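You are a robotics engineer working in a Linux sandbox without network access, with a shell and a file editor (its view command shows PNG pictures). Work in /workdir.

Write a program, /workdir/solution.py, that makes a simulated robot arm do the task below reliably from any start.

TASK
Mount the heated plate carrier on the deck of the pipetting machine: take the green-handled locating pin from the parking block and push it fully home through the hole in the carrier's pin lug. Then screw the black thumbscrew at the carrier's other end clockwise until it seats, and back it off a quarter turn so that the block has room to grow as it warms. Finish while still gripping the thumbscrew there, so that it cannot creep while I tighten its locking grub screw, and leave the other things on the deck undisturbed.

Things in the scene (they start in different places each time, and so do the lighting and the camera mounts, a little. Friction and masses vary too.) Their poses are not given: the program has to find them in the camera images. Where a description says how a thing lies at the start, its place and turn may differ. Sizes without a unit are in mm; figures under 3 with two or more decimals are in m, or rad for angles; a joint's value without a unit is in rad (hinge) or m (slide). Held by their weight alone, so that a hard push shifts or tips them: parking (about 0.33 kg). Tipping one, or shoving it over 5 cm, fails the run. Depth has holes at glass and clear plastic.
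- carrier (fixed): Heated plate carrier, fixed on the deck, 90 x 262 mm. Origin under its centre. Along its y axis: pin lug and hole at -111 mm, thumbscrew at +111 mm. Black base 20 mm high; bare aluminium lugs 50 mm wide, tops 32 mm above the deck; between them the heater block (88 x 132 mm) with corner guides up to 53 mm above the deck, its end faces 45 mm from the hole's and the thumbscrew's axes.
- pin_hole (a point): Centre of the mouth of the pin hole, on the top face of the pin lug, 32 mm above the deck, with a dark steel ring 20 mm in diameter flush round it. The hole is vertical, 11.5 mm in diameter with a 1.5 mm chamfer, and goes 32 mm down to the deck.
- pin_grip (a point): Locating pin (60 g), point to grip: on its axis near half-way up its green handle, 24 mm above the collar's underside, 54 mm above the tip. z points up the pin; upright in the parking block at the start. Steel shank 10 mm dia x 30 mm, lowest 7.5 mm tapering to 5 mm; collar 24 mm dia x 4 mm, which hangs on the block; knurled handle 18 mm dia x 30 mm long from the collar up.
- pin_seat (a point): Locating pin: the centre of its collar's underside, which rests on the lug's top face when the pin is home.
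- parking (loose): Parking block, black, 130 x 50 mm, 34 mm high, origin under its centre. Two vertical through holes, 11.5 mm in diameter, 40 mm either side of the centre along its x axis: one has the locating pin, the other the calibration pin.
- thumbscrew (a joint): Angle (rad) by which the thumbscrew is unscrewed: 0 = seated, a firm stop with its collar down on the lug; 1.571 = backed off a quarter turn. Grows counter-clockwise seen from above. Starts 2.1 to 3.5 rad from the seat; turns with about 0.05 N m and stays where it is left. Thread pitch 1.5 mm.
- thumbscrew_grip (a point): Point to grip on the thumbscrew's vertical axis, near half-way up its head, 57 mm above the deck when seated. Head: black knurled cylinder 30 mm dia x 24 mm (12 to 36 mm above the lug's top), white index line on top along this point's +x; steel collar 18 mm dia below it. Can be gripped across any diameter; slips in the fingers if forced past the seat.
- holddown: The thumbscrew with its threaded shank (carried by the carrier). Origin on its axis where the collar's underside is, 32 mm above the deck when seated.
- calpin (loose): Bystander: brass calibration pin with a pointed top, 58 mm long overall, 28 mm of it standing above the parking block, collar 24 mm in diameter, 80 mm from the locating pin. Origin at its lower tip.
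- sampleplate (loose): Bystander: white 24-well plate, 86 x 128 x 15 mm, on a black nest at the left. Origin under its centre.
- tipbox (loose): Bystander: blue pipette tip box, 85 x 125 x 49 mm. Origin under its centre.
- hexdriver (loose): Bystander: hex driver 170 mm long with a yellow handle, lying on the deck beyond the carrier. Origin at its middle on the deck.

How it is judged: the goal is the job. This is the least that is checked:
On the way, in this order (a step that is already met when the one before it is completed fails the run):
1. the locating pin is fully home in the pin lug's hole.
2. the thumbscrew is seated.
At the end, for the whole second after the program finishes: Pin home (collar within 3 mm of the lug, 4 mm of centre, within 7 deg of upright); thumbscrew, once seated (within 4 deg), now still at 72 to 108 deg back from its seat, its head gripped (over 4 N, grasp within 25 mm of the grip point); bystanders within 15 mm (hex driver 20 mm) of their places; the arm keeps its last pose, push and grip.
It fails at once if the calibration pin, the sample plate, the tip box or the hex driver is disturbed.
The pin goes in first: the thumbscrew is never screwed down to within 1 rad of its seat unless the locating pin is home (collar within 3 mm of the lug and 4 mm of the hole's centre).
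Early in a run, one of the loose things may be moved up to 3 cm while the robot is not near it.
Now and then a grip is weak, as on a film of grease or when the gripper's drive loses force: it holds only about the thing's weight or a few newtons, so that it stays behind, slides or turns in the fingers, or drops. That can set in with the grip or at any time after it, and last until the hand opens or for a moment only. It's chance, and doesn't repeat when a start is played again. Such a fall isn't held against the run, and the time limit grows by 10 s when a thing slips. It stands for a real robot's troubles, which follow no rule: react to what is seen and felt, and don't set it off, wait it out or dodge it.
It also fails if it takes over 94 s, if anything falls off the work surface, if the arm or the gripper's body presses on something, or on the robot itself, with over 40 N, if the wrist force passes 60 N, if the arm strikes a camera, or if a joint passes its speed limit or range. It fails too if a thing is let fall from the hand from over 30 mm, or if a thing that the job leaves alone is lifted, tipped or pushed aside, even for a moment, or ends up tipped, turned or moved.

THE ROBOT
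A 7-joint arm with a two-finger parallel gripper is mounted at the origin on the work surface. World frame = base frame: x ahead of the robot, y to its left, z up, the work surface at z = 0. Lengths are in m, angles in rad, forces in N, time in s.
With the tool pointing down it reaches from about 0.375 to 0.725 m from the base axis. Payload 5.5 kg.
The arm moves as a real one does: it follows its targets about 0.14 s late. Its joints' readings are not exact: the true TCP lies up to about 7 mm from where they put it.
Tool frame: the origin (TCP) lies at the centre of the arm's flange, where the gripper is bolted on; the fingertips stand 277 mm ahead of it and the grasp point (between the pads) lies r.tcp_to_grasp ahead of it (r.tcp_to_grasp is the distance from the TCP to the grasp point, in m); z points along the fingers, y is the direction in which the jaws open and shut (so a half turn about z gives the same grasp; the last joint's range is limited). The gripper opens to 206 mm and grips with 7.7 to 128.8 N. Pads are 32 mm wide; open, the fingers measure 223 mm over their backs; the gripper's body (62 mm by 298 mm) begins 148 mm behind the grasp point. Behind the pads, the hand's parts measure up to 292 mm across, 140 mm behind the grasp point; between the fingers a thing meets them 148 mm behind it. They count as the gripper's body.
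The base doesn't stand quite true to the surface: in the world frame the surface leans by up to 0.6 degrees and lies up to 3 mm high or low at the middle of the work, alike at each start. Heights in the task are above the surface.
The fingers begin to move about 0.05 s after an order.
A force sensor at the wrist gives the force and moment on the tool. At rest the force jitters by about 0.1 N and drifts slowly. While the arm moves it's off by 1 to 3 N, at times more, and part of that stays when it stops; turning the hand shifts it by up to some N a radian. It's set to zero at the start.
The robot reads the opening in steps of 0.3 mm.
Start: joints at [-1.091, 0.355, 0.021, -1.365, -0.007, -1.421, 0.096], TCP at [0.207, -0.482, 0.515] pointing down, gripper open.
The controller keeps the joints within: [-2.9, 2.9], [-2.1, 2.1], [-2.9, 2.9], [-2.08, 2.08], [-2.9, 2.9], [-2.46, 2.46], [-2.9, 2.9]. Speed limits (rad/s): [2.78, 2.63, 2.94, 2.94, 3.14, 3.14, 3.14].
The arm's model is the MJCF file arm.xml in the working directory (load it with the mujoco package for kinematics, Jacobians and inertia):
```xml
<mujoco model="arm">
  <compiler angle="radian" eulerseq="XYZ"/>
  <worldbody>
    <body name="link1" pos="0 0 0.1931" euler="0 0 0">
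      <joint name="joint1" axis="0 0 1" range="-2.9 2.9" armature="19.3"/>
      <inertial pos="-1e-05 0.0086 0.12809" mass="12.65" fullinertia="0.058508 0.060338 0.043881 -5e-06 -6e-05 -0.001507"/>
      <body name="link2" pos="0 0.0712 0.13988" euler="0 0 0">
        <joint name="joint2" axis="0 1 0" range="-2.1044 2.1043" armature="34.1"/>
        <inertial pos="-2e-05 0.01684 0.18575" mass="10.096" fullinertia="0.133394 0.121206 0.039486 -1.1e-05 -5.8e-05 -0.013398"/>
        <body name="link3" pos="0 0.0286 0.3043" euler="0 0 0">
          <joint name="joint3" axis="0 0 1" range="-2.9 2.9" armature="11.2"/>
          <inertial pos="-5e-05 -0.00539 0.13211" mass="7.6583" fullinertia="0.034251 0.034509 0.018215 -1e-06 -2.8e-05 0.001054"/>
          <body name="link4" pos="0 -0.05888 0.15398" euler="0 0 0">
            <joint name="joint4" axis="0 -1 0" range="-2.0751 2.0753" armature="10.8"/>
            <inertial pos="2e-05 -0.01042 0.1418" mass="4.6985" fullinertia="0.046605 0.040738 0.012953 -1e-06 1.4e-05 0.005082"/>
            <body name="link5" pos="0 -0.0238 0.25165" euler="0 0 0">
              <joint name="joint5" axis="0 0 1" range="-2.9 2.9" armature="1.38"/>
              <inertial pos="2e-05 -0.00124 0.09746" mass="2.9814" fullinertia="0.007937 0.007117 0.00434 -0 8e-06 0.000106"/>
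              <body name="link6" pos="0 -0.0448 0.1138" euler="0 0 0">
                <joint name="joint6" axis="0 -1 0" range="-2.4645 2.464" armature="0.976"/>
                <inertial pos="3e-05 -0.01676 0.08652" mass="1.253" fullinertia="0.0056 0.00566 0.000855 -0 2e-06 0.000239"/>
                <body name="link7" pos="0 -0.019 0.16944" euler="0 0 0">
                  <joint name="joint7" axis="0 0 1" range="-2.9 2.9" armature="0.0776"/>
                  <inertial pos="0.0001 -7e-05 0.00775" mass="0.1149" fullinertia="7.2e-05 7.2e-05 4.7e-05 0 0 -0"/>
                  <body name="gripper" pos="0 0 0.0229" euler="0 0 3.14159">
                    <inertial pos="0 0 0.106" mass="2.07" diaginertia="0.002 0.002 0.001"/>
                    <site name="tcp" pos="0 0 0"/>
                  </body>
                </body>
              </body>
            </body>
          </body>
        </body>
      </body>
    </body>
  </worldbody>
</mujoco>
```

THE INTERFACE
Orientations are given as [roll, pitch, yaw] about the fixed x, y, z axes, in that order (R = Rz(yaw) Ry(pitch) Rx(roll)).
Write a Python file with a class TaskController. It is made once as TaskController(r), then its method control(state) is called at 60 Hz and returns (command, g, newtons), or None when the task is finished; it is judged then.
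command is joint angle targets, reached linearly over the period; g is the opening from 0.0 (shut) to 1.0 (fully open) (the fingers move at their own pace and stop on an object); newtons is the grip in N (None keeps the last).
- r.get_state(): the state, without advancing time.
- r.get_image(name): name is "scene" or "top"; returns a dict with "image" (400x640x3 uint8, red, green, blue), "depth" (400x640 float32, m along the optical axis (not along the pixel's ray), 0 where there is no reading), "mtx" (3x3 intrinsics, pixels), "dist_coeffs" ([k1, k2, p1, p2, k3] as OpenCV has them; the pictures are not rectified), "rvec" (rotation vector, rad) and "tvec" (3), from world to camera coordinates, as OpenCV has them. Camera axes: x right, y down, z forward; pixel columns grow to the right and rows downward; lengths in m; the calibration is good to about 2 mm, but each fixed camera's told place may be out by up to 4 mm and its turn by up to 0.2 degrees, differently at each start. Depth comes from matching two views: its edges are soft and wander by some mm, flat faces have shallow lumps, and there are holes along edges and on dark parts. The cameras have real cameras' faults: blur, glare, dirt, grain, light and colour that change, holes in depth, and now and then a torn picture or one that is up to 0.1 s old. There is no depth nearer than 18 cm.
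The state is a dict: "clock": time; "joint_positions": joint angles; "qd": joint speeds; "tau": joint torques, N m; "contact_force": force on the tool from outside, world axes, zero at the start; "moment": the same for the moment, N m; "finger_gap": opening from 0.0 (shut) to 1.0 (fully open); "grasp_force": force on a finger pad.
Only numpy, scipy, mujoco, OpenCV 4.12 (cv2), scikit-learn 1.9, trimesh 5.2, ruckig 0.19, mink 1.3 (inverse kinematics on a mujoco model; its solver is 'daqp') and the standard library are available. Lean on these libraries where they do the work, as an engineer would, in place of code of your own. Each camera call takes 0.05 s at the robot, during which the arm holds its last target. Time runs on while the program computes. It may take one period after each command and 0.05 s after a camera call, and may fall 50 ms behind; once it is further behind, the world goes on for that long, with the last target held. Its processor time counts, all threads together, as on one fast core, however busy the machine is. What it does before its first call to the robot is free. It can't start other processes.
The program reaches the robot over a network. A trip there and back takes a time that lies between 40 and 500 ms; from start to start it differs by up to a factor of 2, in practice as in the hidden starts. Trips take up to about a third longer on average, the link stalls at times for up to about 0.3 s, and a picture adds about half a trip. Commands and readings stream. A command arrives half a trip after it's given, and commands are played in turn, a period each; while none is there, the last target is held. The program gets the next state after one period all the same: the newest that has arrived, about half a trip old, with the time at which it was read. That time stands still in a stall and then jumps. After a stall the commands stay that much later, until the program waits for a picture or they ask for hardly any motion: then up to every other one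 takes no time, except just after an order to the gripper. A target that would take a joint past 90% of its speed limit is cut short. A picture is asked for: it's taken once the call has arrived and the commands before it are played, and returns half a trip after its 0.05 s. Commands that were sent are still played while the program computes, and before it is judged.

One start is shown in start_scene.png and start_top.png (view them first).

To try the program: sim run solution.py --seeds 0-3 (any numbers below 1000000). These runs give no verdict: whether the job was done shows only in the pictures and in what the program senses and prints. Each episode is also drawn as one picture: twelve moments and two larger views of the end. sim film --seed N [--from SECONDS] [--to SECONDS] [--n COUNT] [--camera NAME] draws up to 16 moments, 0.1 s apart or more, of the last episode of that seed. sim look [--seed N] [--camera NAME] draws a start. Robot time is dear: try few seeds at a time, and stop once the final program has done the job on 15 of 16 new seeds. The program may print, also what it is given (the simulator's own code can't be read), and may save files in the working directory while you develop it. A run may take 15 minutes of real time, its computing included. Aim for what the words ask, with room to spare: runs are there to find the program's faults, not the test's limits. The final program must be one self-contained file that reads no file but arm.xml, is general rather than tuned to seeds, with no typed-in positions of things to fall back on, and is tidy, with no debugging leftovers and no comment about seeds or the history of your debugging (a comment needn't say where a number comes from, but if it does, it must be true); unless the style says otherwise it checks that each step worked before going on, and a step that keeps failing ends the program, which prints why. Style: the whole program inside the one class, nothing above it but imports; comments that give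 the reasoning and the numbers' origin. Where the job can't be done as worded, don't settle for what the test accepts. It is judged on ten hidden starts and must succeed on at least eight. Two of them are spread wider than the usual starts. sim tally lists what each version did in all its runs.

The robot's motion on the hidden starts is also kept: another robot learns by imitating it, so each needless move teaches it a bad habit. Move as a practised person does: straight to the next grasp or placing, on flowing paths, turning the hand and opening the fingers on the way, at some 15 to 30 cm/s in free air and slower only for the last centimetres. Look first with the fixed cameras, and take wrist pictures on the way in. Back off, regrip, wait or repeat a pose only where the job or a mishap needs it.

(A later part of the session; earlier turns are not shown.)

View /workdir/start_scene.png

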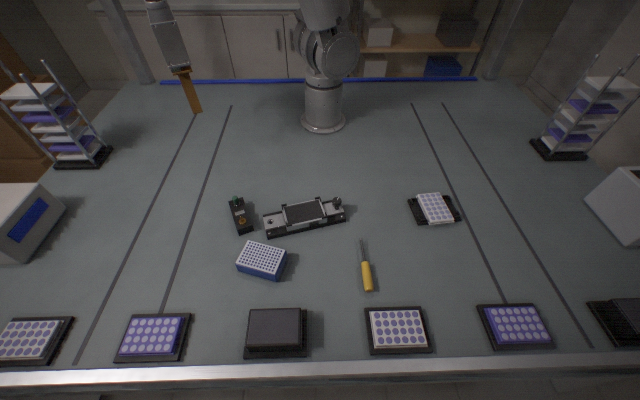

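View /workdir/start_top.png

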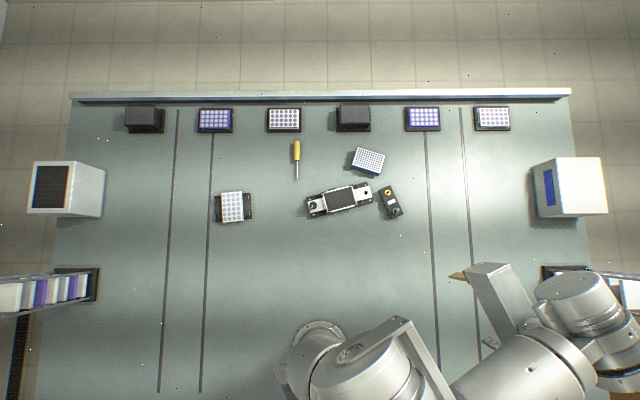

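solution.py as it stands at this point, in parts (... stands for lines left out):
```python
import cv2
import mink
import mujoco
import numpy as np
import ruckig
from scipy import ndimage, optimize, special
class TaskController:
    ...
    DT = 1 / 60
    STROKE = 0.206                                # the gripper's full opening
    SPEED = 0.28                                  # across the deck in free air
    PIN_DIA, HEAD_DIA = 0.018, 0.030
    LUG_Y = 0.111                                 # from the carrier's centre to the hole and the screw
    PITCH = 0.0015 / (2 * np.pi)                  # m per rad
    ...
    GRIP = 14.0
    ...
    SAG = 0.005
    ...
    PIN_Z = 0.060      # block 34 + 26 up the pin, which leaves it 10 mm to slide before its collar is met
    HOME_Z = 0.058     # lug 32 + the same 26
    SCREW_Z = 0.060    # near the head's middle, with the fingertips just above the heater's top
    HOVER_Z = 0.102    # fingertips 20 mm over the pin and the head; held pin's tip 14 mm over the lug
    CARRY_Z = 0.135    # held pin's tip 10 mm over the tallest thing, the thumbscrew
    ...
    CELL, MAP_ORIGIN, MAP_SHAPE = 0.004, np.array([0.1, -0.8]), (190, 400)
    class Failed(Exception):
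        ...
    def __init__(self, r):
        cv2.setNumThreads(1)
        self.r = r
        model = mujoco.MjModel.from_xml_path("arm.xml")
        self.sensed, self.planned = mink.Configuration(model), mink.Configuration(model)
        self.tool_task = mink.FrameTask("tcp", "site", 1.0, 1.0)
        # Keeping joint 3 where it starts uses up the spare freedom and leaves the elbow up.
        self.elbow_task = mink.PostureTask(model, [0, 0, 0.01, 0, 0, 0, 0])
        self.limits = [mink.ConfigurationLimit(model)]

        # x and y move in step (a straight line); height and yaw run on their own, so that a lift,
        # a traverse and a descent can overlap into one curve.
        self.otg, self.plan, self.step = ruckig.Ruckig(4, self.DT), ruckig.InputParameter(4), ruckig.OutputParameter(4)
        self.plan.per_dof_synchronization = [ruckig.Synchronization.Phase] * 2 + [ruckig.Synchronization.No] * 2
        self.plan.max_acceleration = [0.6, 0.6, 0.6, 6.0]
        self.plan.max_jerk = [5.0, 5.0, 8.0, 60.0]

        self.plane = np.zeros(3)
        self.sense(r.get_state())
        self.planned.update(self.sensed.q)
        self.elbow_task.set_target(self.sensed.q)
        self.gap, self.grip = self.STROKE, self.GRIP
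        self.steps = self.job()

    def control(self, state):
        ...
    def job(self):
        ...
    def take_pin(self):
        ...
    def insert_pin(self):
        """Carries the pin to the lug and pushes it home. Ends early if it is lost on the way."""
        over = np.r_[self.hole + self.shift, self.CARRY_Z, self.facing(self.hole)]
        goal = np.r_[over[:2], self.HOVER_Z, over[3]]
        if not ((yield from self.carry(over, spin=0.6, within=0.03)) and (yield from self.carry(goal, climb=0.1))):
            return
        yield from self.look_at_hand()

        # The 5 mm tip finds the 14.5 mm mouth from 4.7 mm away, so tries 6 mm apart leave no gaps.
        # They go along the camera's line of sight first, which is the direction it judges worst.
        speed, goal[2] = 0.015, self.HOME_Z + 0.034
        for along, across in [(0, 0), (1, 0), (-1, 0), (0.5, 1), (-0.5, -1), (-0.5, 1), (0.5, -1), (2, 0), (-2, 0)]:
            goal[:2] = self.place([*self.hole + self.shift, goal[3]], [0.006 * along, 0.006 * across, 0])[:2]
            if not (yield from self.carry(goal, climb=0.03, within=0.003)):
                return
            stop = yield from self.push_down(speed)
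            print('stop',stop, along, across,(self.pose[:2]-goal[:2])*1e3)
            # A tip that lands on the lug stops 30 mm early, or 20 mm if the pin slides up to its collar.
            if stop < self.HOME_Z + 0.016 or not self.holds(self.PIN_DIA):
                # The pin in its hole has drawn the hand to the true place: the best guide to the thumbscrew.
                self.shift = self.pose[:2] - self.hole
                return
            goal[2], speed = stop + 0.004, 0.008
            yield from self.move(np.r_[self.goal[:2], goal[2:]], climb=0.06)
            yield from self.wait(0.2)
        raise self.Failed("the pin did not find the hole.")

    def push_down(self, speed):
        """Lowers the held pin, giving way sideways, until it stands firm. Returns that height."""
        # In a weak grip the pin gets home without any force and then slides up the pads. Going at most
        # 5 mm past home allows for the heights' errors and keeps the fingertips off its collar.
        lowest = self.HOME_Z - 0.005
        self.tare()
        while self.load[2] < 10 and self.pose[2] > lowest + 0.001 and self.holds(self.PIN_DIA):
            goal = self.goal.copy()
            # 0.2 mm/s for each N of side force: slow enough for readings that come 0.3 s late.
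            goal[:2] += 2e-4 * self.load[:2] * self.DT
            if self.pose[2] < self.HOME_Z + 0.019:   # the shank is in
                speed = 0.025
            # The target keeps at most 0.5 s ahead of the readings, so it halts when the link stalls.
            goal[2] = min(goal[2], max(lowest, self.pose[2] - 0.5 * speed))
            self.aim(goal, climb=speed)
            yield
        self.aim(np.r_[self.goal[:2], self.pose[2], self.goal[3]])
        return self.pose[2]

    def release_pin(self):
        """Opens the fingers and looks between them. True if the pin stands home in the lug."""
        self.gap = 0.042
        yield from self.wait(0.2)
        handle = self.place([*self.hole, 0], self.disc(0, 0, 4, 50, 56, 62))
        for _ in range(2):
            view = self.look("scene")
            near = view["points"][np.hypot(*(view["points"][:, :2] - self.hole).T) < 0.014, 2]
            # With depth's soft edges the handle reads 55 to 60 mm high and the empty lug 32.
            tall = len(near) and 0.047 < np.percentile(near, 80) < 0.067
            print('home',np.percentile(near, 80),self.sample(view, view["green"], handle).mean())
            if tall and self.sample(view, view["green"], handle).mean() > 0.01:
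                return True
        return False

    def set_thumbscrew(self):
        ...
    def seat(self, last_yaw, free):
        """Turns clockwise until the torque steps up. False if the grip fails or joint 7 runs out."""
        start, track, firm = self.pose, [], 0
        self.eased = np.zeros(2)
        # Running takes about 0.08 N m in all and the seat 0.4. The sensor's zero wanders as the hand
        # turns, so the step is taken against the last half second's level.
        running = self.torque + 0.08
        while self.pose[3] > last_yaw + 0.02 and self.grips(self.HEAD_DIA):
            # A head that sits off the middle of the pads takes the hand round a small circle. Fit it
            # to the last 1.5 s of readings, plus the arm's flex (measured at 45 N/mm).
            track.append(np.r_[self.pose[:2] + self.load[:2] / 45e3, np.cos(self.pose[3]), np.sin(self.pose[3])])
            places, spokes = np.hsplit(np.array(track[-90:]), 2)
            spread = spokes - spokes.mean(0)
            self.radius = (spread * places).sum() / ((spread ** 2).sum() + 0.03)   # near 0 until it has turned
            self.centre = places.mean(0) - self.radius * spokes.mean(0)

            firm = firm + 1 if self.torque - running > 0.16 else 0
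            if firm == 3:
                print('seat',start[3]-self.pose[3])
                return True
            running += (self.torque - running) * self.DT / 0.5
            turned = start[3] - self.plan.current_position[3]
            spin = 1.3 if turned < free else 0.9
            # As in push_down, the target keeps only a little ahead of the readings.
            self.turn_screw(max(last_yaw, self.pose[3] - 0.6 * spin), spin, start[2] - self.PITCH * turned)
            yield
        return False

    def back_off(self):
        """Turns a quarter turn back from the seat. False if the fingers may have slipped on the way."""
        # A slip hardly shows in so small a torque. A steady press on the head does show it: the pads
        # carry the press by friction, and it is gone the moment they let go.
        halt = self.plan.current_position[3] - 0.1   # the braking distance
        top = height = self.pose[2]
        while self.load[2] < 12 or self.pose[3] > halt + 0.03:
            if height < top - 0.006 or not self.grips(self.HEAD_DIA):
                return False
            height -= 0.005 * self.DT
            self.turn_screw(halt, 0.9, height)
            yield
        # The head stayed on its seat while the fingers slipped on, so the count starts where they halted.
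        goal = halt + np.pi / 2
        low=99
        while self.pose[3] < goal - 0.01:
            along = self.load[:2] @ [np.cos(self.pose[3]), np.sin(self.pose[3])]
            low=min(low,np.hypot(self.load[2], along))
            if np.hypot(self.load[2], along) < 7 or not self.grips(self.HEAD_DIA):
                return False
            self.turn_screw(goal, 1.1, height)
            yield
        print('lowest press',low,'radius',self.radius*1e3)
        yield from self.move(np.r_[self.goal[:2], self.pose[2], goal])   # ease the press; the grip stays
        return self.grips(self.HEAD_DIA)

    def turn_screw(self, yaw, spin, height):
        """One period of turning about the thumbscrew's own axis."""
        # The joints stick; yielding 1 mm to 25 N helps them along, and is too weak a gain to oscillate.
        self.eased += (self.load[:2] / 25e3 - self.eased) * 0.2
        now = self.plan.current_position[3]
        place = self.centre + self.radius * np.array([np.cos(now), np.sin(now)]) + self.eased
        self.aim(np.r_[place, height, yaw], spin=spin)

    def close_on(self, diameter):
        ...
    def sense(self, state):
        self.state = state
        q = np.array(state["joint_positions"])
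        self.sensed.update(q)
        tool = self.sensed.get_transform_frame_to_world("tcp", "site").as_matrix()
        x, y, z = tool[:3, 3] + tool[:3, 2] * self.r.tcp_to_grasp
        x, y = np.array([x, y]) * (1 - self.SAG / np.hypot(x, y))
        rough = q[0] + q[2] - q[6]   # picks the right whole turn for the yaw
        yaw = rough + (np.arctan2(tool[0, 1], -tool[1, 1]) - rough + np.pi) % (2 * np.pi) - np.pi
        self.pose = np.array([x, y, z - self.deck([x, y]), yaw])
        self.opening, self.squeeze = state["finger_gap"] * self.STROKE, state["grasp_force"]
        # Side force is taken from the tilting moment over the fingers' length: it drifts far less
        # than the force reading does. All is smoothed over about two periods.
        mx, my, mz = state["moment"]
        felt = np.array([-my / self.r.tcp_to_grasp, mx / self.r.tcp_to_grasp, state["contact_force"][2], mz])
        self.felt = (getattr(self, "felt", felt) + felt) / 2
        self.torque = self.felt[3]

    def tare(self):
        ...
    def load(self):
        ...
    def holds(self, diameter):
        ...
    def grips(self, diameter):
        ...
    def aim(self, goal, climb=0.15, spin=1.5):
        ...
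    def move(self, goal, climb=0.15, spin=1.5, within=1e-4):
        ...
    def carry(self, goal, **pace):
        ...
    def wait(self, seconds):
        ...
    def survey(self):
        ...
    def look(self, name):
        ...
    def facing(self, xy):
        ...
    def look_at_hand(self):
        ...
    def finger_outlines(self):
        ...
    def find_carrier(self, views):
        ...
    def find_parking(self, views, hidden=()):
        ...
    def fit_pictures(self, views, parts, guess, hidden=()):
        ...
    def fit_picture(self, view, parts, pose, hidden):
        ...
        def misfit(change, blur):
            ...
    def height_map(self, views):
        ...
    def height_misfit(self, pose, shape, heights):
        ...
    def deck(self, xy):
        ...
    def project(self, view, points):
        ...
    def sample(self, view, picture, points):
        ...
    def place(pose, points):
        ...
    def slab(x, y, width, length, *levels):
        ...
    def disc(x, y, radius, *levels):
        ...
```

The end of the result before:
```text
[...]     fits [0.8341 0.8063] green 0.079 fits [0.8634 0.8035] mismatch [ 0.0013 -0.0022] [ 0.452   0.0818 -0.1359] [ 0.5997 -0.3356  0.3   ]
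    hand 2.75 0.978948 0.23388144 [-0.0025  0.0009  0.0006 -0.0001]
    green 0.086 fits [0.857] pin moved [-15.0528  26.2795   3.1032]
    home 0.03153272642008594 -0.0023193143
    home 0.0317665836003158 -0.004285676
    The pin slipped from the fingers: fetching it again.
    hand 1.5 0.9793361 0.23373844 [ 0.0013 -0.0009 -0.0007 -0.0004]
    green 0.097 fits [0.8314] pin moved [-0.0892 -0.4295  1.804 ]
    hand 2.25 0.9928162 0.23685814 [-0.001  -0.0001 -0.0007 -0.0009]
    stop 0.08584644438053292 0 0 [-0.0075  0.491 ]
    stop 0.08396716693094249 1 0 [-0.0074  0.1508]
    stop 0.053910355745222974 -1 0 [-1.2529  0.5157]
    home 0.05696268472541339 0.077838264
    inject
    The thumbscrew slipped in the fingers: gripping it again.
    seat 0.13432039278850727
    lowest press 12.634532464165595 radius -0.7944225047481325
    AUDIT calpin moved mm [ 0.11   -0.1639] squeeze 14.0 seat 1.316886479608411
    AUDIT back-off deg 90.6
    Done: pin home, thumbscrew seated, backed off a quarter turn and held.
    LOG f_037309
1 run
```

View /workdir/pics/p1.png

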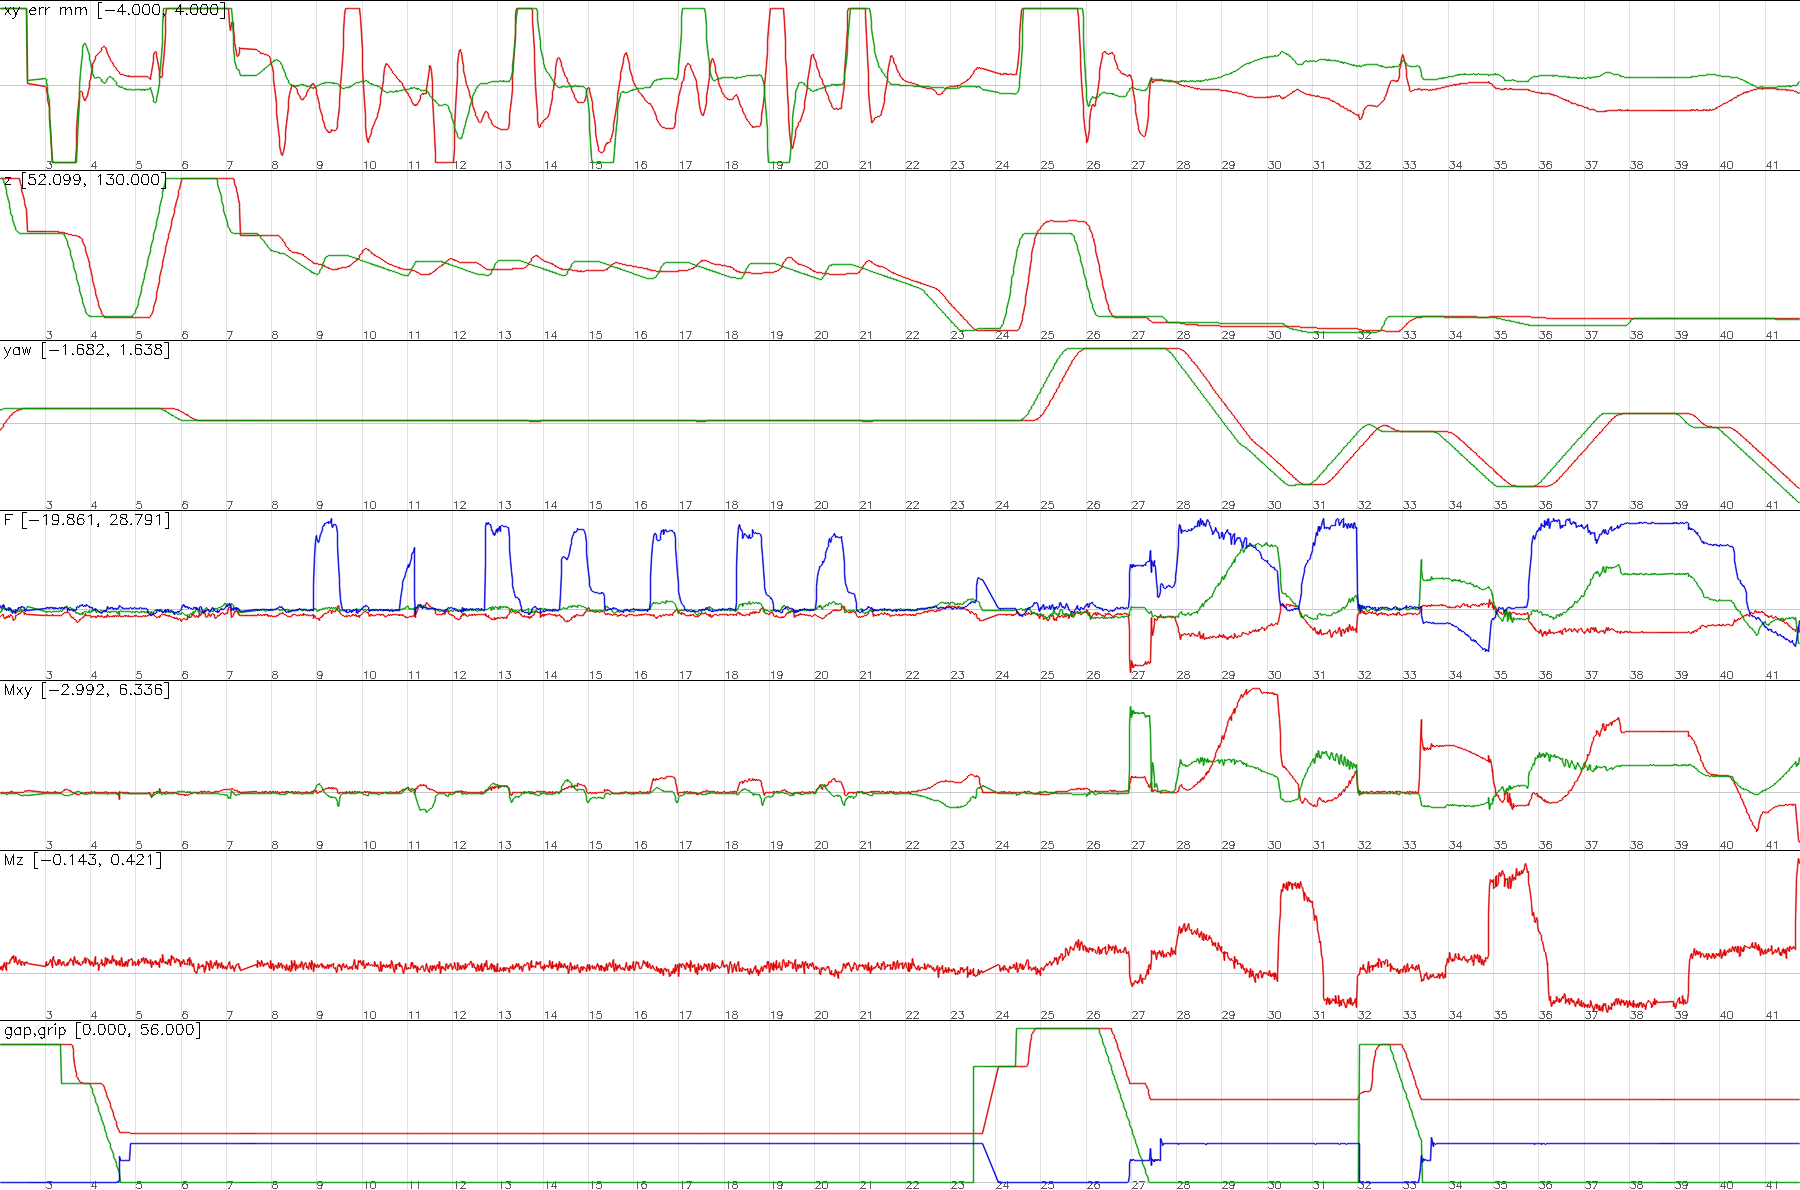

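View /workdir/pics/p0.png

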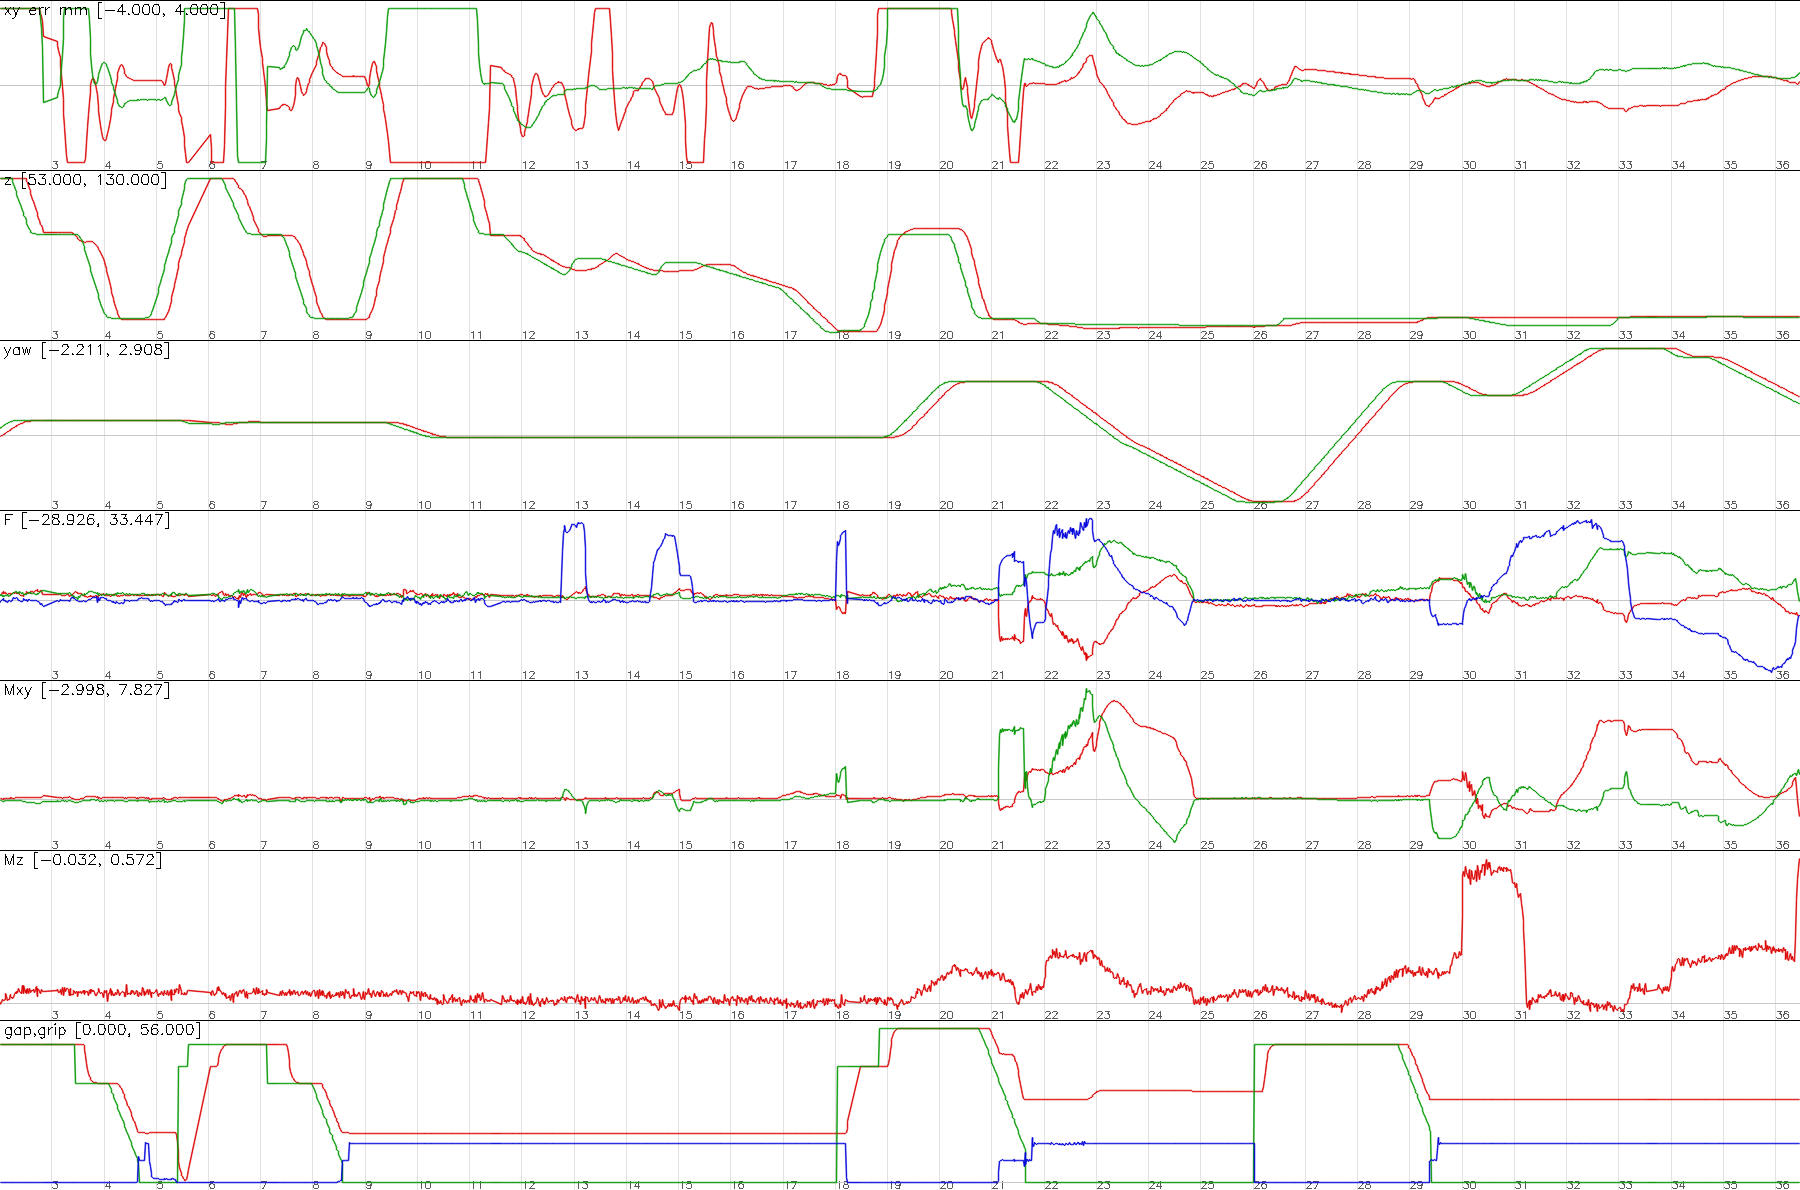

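```bash
cd /workdir; python - <<'E'
import re
s=open('solution.py').read()
def rep(a,b):
    global s
    assert s.count(a)==1,a
    s=s.replace(a,b)
a=s.index("        # The 5 mm tip finds");b=s.index("    def release_pin")
s=s[:a]+'''        # The 5 mm tip finds the 14.5 mm mouth from 4.7 mm away, so tries 6 mm apart leave no gaps.
        # They go along the camera's line of sight first, which is the direction it judges worst.
        home, speeds, goal[2] = self.HOME_Z, (0.015, 0.025), self.HOME_Z + 0.034
        for along, across in [(0, 0), (1, 0), (-1, 0), (0.5, 1), (-0.5, -1), (-0.5, 1), (0.5, -1), (2, 0), (-2, 0)]:
            goal[:2] = self.place([*self.hole + self.shift, goal[3]], [0.006 * along, 0.006 * across, 0])[:2]
            if not (yield from self.carry(goal, climb=0.03, within=0.003)):
                return
            if (yield from self.push_down(home, *speeds)) or not self.holds(self.PIN_DIA):
                # The pin in its hole has drawn the hand to the true place: the best guide to the thumbscrew.
                self.shift = self.pose[:2] - self.hole
                return
            # The tip stands on the lug, so home is a shank's length lower. The pin may have slid up
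            # to its collar, where it can give no more, so from now on go slowly.
            home, speeds, goal[2] = self.pose[2] - 0.030, (0.008, 0.011), self.pose[2] + 0.005
            yield from self.move(np.r_[self.goal[:2], goal[2:]], climb=0.06)
            yield from self.wait(0.2)
        raise self.Failed("the pin did not find the hole.")

    def push_down(self, home, tip_speed, shank_speed):
        """Lowers the held pin, giving way sideways, until it stands firm. True if it went in."""
        # In a weak grip the pin gets home without any force and then slides up the pads. Going at most
        # 5 mm past home allows for the heights' errors and keeps the fingertips off its collar.
        lowest = home - 0.005
        self.tare()
        while self.holds(self.PIN_DIA):
            # A tip that lands on the lug stops 30 mm early, or 20 mm if the pin slides up to its collar.
            entered = self.pose[2] < home + 0.018
            if self.load[2] > 10 or self.pose[2] < lowest + 0.001:
                self.aim(np.r_[self.goal[:2], self.pose[2], self.goal[3]])
                if entered:
                    return True
                yield from self.wait(0.3)   # a tip caught on the rim often drops in by itself
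                if self.load[2] > 3:
                    break
            speed, goal = shank_speed if entered else tip_speed, self.goal.copy()
            # 0.2 mm/s for each N of side force: slow enough for readings that come 0.3 s late.
            goal[:2] += 2e-4 * self.load[:2] * self.DT
            # The target keeps at most 0.5 s ahead of the readings, so it halts when the link stalls.
            goal[2] = min(goal[2], max(lowest, self.pose[2] - 0.5 * speed))
            self.aim(goal, climb=speed)
            yield
        return False

'''+s[b:]
rep('''        self.gap = 0.042
        yield from self.wait(0.2)
''','''        self.gap = 0.042
        if np.hypot(*(self.pose[:2] - self.hole)) > 0.03:   # lost before the lug was reached
            return False
        yield from self.wait(0.2)
''')
rep("start, track, firm = self.pose, [], 0\n        self.eased = np.zeros(2)","start, track, firm = self.goal, [], 0\n        self.eased = np.zeros(3)")
rep("top = height = self.pose[2]","top = height = self.goal[2] - self.eased[2]")
rep("top - 0.006","top - 0.007")
rep("(self.load[:2] / 25e3 - self.eased)","(self.load / 25e3 - self.eased)")
rep('''np.sin(now)]) + self.eased
        self.aim(np.r_[place, height, yaw], spin=spin)''','''np.sin(now)])
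        self.aim(np.r_[np.r_[place, height] + self.eased, yaw], spin=spin)''')
rep('''        self.steps = self.job()
''','''        self.eye = self.parking = self.hole = self.screw = self.shift = None   # set by survey
        self.centre, self.radius, self.eased = None, 0.0, np.zeros(3)          # the hand's circle on the screw
        self.tare()
        self.steps = self.job()
''')
rep("        self.plane = np.zeros(3)\n","        self.plane, self.felt = np.zeros(3), np.zeros(4)\n")
rep('(getattr(self, "felt", felt) + felt) / 2','(self.felt + felt) / 2')
open('dbg.py','w').write(s)
s=re.sub(r"\n *(print\('|low=)[^\n]*","",s)
open('solution.py','w').write(s)
E
cat solution.py | sed -n 1,330p; awk 'length>120' solution.py
```

```text
import cv2
import mink
import mujoco
import numpy as np
import ruckig
from scipy import ndimage, optimize, special


class TaskController:
    """Puts the locating pin home, seats the thumbscrew and backs it off a quarter turn.

    The job is a generator (job) that sets goals and yields once a period; control turns the goals
    into joint targets. A hand pose is (x, y, height above the deck, yaw) of the grasp point.
    Places are those that the scene camera sees. That camera also sees the fingers, so the errors
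    of the arm and of the camera's mount can be measured together and taken out (self.shift).
    """

    DT = 1 / 60
    STROKE = 0.206                                # the gripper's full opening
    SPEED = 0.28                                  # across the deck in free air
    PIN_DIA, HEAD_DIA = 0.018, 0.030
    LUG_Y = 0.111                                 # from the carrier's centre to the hole and the screw
    PITCH = 0.0015 / (2 * np.pi)                  # m per rad

    # The pads' friction is about 1, so at this grip a thing slides in them at about 30 N or 0.4 N m:
    # far more than the job needs, and a cap that keeps the wrist well under its 60 N.
    GRIP = 14.0
    # The true hand is this much nearer the base than the joints say (mean of touches on the thumbscrew).
    SAG = 0.005

    # Heights of the grasp point. The fingertips are 12 mm lower, the held pin's tip 56 mm lower.
    PIN_Z = 0.060      # block 34 + 26 up the pin, which leaves it 10 mm to slide before its collar is met
    HOME_Z = 0.058     # lug 32 + the same 26
    SCREW_Z = 0.060    # near the head's middle, with the fingertips just above the heater's top
    HOVER_Z = 0.102    # fingertips 20 mm over the pin and the head; held pin's tip 14 mm over the lug
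    CARRY_Z = 0.135    # held pin's tip 10 mm over the tallest thing, the thumbscrew

    # Height map: 4 mm cells (about one pixel) over all that the arm can reach ahead of it.
    CELL, MAP_ORIGIN, MAP_SHAPE = 0.004, np.array([0.1, -0.8]), (190, 400)

    class Failed(Exception):
        """A step has kept failing."""

    def __init__(self, r):
        cv2.setNumThreads(1)
        self.r = r
        model = mujoco.MjModel.from_xml_path("arm.xml")
        self.sensed, self.planned = mink.Configuration(model), mink.Configuration(model)
        self.tool_task = mink.FrameTask("tcp", "site", 1.0, 1.0)
        # Keeping joint 3 where it starts uses up the spare freedom and leaves the elbow up.
        self.elbow_task = mink.PostureTask(model, [0, 0, 0.01, 0, 0, 0, 0])
        self.limits = [mink.ConfigurationLimit(model)]

        # x and y move in step (a straight line); height and yaw run on their own, so that a lift,
        # a traverse and a descent can overlap into one curve.
        self.otg, self.plan, self.step = ruckig.Ruckig(4, self.DT), ruckig.InputParameter(4), ruckig.OutputParameter(4)
        self.plan.per_dof_synchronization = [ruckig.Synchronization.Phase] * 2 + [ruckig.Synchronization.No] * 2
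        self.plan.max_acceleration = [0.6, 0.6, 0.6, 6.0]
        self.plan.max_jerk = [5.0, 5.0, 8.0, 60.0]

        self.plane, self.felt = np.zeros(3), np.zeros(4)
        self.sense(r.get_state())
        self.planned.update(self.sensed.q)
        self.elbow_task.set_target(self.sensed.q)
        self.gap, self.grip = self.STROKE, self.GRIP
        self.eye = self.parking = self.hole = self.screw = self.shift = None   # set by survey
        self.centre, self.radius, self.eased = None, 0.0, np.zeros(3)          # the hand's circle on the screw
        self.tare()
        self.steps = self.job()

    def control(self, state):
        self.sense(state)
        try:
            next(self.steps)
        except StopIteration:
            print("Done: pin home, thumbscrew seated, backed off a quarter turn and held.")
            return None
        except self.Failed as reason:
            print("Stopped:", reason)
            return None
        self.otg.update(self.plan, self.step)
        self.step.pass_to_input(self.plan)
        x, y, height, yaw = self.plan.current_position
        turn = mink.SO3.from_rpy_radians(np.pi, 0, yaw)
        out = 1 + self.SAG / np.hypot(x, y)
        flange = np.array([x * out, y * out, height + self.deck([x, y]) + self.r.tcp_to_grasp])
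        self.tool_task.set_target(mink.SE3.from_rotation_and_translation(turn, flange))
        for _ in range(2):
            speeds = mink.solve_ik(self.planned, [self.tool_task, self.elbow_task], self.DT, "daqp", 1e-8,
                                   limits=self.limits)
            self.planned.integrate_inplace(speeds, self.DT)
        return self.planned.q.copy(), self.gap / self.STROKE, self.grip

    # ------------------------------------------------------------------ the job

    def job(self):
        self.survey()
        self.sense(self.state)
        self.plan.current_position = self.pose
        for _ in range(4):
            if (yield from self.take_pin()):
                yield from self.insert_pin()
                if (yield from self.release_pin()):
                    break
            print("The pin slipped from the fingers: fetching it again.")
        else:
            raise self.Failed("the locating pin did not get home in four tries.")
        yield from self.set_thumbscrew()

    def take_pin(self):
        """Grips the pin and draws it out. False if it did not come along."""
        self.gap = 0.05
        goal = np.r_[self.parking[:2] + self.shift, self.HOVER_Z, self.facing(self.parking)]
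        if self.plan.current_position[2] < self.HOVER_Z - 0.01:   # a new try: first rise clear
            yield from self.wait(0.2)
            yield from self.move(np.r_[self.goal[:2], self.HOVER_Z, self.goal[3]], within=0.01)
        # The descent and the turn are spread over the traverse.
        way = np.abs(goal - self.plan.current_position)
        seconds = max(np.hypot(*way[:2]) / self.SPEED, way[2] / 0.2, way[3] / 1.8, 0.3)
        yield from self.move(goal, climb=max(way[2] / (seconds + 0.4), 0.06), spin=max(way[3] / seconds, 0.5))

        # One picture from just above shows whether the block has been moved, and where the fingers are.
        for _ in range(3):
            view = yield from self.look_at_hand()
            parking = self.find_parking([view], hidden=self.finger_outlines())
            if parking:
                break
        else:
            raise self.Failed("the locating pin is neither in the hand nor upright in its block.")
        self.parking = parking[0]
        goal[:2] = self.parking[:2] + self.shift
        yield from self.move(goal, within=0.006)
        goal[2], self.gap = self.PIN_Z, 0.036
        yield from self.move(goal, climb=0.09)
        if not (yield from self.close_on(self.PIN_DIA)):
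            return False

        # Straight up until the 30 mm shank is well out of the block.
        above = np.r_[self.goal[:2], self.CARRY_Z, self.goal[3]]
        return (yield from self.carry(above, climb=0.1, within=0.028))

    def insert_pin(self):
        """Carries the pin to the lug and pushes it home. Ends early if it is lost on the way."""
        over = np.r_[self.hole + self.shift, self.CARRY_Z, self.facing(self.hole)]
        goal = np.r_[over[:2], self.HOVER_Z, over[3]]
        if not ((yield from self.carry(over, spin=0.6, within=0.03)) and (yield from self.carry(goal, climb=0.1))):
            return
        yield from self.look_at_hand()

        # The 5 mm tip finds the 14.5 mm mouth from 4.7 mm away, so tries 6 mm apart leave no gaps.
        # They go along the camera's line of sight first, which is the direction it judges worst.
        home, speeds, goal[2] = self.HOME_Z, (0.015, 0.025), self.HOME_Z + 0.034
        for along, across in [(0, 0), (1, 0), (-1, 0), (0.5, 1), (-0.5, -1), (-0.5, 1), (0.5, -1), (2, 0), (-2, 0)]:
            goal[:2] = self.place([*self.hole + self.shift, goal[3]], [0.006 * along, 0.006 * across, 0])[:2]
            if not (yield from self.carry(goal, climb=0.03, within=0.003)):
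                return
            if (yield from self.push_down(home, *speeds)) or not self.holds(self.PIN_DIA):
                # The pin in its hole has drawn the hand to the true place: the best guide to the thumbscrew.
                self.shift = self.pose[:2] - self.hole
                return
            # The tip stands on the lug, so home is a shank's length lower. The pin may have slid up
            # to its collar, where it can give no more, so from now on go slowly.
            home, speeds, goal[2] = self.pose[2] - 0.030, (0.008, 0.011), self.pose[2] + 0.005
            yield from self.move(np.r_[self.goal[:2], goal[2:]], climb=0.06)
            yield from self.wait(0.2)
        raise self.Failed("the pin did not find the hole.")

    def push_down(self, home, tip_speed, shank_speed):
        """Lowers the held pin, giving way sideways, until it stands firm. True if it went in."""
        # In a weak grip the pin gets home without any force and then slides up the pads. Going at most
        # 5 mm past home allows for the heights' errors and keeps the fingertips off its collar.
        lowest = home - 0.005
        self.tare()
        while self.holds(self.PIN_DIA):
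            # A tip that lands on the lug stops 30 mm early, or 20 mm if the pin slides up to its collar.
            entered = self.pose[2] < home + 0.018
            if self.load[2] > 10 or self.pose[2] < lowest + 0.001:
                self.aim(np.r_[self.goal[:2], self.pose[2], self.goal[3]])
                if entered:
                    return True
                yield from self.wait(0.3)   # a tip caught on the rim often drops in by itself
                if self.load[2] > 3:
                    break
            speed, goal = shank_speed if entered else tip_speed, self.goal.copy()
            # 0.2 mm/s for each N of side force: slow enough for readings that come 0.3 s late.
            goal[:2] += 2e-4 * self.load[:2] * self.DT
            # The target keeps at most 0.5 s ahead of the readings, so it halts when the link stalls.
            goal[2] = min(goal[2], max(lowest, self.pose[2] - 0.5 * speed))
            self.aim(goal, climb=speed)
            yield
        return False

    def release_pin(self):
        """Opens the fingers and looks between them. True if the pin stands home in the lug."""
        self.gap = 0.042
        if np.hypot(*(self.pose[:2] - self.hole)) > 0.03:   # lost before the lug was reached
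            return False
        yield from self.wait(0.2)
        handle = self.place([*self.hole, 0], self.disc(0, 0, 4, 50, 56, 62))
        for _ in range(2):
            view = self.look("scene")
            near = view["points"][np.hypot(*(view["points"][:, :2] - self.hole).T) < 0.014, 2]
            # With depth's soft edges the handle reads 55 to 60 mm high and the empty lug 32.
            tall = len(near) and 0.047 < np.percentile(near, 80) < 0.067
            if tall and self.sample(view, view["green"], handle).mean() > 0.01:
                return True
        return False

    def set_thumbscrew(self):
        """Grips the thumbscrew, seats it and backs it off, all in one grip unless that slips."""
        # The pin fixed the hand's place along the jaws. A quarter turn on, the jaws close along the
        # other direction and find that by touch. Joint 7 is about the bearing less the yaw, and gets
        # 4 rad or more of its range for the screw's 3.5 at most.
        screw = self.screw
        bearing = np.arctan2(screw[1], screw[0])
        yaw, last_yaw = np.clip(self.goal[3] + np.pi / 2, bearing + 1.4, bearing + 2.5), bearing - 2.6
        yield from self.move(np.r_[self.goal[:2], self.HOVER_Z, self.goal[3]], within=0.014)
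        self.gap = 0.056   # the fingers' backs stay within 40 mm of the axis; the heater is 45 mm away
        yield from self.move(np.r_[screw + self.shift, self.HOVER_Z, yaw], spin=1.8, within=0.004)
        yield from self.move(np.r_[screw + self.shift, self.SCREW_Z, yaw], climb=0.09)

        free = 1.9   # it starts at least 2.1 rad from its seat
        for _ in range(5):
            if (yield from self.close_on(self.HEAD_DIA)) and (yield from self.seat(last_yaw, free)):
                if (yield from self.back_off()):
                    return
            # After a slip the angle is unknown: take a fresh grip and find the seat again.
            print("The thumbscrew slipped in the fingers: gripping it again.")
            free, self.gap = 0, 0.05
            self.aim(np.r_[self.goal[:3], self.plan.current_position[3]])
            yield from self.wait(0.4)
            unwind = self.pose[3] < last_yaw + 0.3
            yield from self.move(np.r_[self.centre, self.SCREW_Z, yaw if unwind else self.goal[3]], spin=2.0)
        raise self.Failed("the thumbscrew kept slipping in the fingers, or did not seat.")

    def seat(self, last_yaw, free):
        """Turns clockwise until the torque steps up. False if the grip fails or joint 7 runs out."""
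        start, track, firm = self.goal, [], 0
        self.eased = np.zeros(3)
        # Running takes about 0.08 N m in all and the seat 0.4. The sensor's zero wanders as the hand
        # turns, so the step is taken against the last half second's level.
        running = self.torque + 0.08
        while self.pose[3] > last_yaw + 0.02 and self.grips(self.HEAD_DIA):
            # A head that sits off the middle of the pads takes the hand round a small circle. Fit it
            # to the last 1.5 s of readings, plus the arm's flex (measured at 45 N/mm).
            track.append(np.r_[self.pose[:2] + self.load[:2] / 45e3, np.cos(self.pose[3]), np.sin(self.pose[3])])
            places, spokes = np.hsplit(np.array(track[-90:]), 2)
            spread = spokes - spokes.mean(0)
            self.radius = (spread * places).sum() / ((spread ** 2).sum() + 0.03)   # near 0 until it has turned
            self.centre = places.mean(0) - self.radius * spokes.mean(0)

            firm = firm + 1 if self.torque - running > 0.16 else 0
            if firm == 3:
                return True
            running += (self.torque - running) * self.DT / 0.5
            turned = start[3] - self.plan.current_position[3]
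            spin = 1.3 if turned < free else 0.9
            # As in push_down, the target keeps only a little ahead of the readings.
            self.turn_screw(max(last_yaw, self.pose[3] - 0.6 * spin), spin, start[2] - self.PITCH * turned)
            yield
        return False

    def back_off(self):
        """Turns a quarter turn back from the seat. False if the fingers may have slipped on the way."""
        # A slip hardly shows in so small a torque. A steady press on the head does show it: the pads
        # carry the press by friction, and it is gone the moment they let go.
        halt = self.plan.current_position[3] - 0.1   # the braking distance
        top = height = self.goal[2] - self.eased[2]
        while self.load[2] < 12 or self.pose[3] > halt + 0.03:
            if height < top - 0.007 or not self.grips(self.HEAD_DIA):
                return False
            height -= 0.005 * self.DT
            self.turn_screw(halt, 0.9, height)
            yield
        # The head stayed on its seat while the fingers slipped on, so the count starts where they halted.
        goal = halt + np.pi / 2
        while self.pose[3] < goal - 0.01:
            along = self.load[:2] @ [np.cos(self.pose[3]), np.sin(self.pose[3])]
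            if np.hypot(self.load[2], along) < 7 or not self.grips(self.HEAD_DIA):
                return False
            self.turn_screw(goal, 1.1, height)
            yield
        yield from self.move(np.r_[self.goal[:2], self.pose[2], goal])   # ease the press; the grip stays
        return self.grips(self.HEAD_DIA)

    def turn_screw(self, yaw, spin, height):
        """One period of turning about the thumbscrew's own axis."""
        # The joints stick; yielding 1 mm to 25 N helps them along, and is too weak a gain to oscillate.
        self.eased += (self.load / 25e3 - self.eased) * 0.2
        now = self.plan.current_position[3]
        place = self.centre + self.radius * np.array([np.cos(now), np.sin(now)])
        self.aim(np.r_[np.r_[place, height] + self.eased, yaw], spin=spin)

    def close_on(self, diameter):
        """Closes gently, moving the hand over the thing if one finger meets it first, then grips."""
        self.grip, steady = 8.0, 0
        jaw = np.array([-np.sin(self.goal[3]), np.cos(self.goal[3])])
        self.tare()
        for tick in range(150):
            self.gap = max(self.gap - 0.05 * self.DT, 0.0)
            if tick < 30 and self.squeeze < 0.1:   # the readings catch up with the descent meanwhile
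                self.tare()
            side = self.load[:2] @ jaw
            if abs(side) > 2.5 and self.squeeze > 0.5:
                # The touching pad is half the opening from the hand's middle, and a radius from the thing's.
                off = (self.pose[:2] - self.goal[:2]) @ jaw + np.sign(side) * max(self.opening - diameter, 0) / 2
                self.aim(self.goal + np.r_[0.15 * off * jaw, 0, 0])
            steady = steady + 1 if self.opening < diameter + 0.0012 else 0
            if steady > 3:
                break
            yield
        self.gap, self.grip, self.centre = 0.0, self.GRIP, self.goal[:2]
        for _ in range(45):
            if self.squeeze > 0.75 * self.GRIP:
                return abs(self.opening - diameter) < 0.003
            yield
        return False

    # ------------------------------------------------------------------ moving and feeling

    def sense(self, state):
        self.state = state
        q = np.array(state["joint_positions"])
        self.sensed.update(q)
        tool = self.sensed.get_transform_frame_to_world("tcp", "site").as_matrix()
        x, y, z = tool[:3, 3] + tool[:3, 2] * self.r.tcp_to_grasp
        x, y = np.array([x, y]) * (1 - self.SAG / np.hypot(x, y))
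        rough = q[0] + q[2] - q[6]   # picks the right whole turn for the yaw
        yaw = rough + (np.arctan2(tool[0, 1], -tool[1, 1]) - rough + np.pi) % (2 * np.pi) - np.pi
        self.pose = np.array([x, y, z - self.deck([x, y]), yaw])
                 slab(0, -98.5, 50, 65, 20, 32), slab(0, -98.5, 50, 65, 32), disc(0, -111, 10, 32), disc(0, -111, 6, 32),
        total, count = (ndimage.gaussian_filter(np.histogram2d(*points[:, :2].T, self.MAP_SHAPE, span, weights=w)[0], 0.8)
        return np.array([(x + i * width, y + j * length, z) for i in (-0.5, 0.5) for j in (-0.5, 0.5) for z in levels]) / 1000
```

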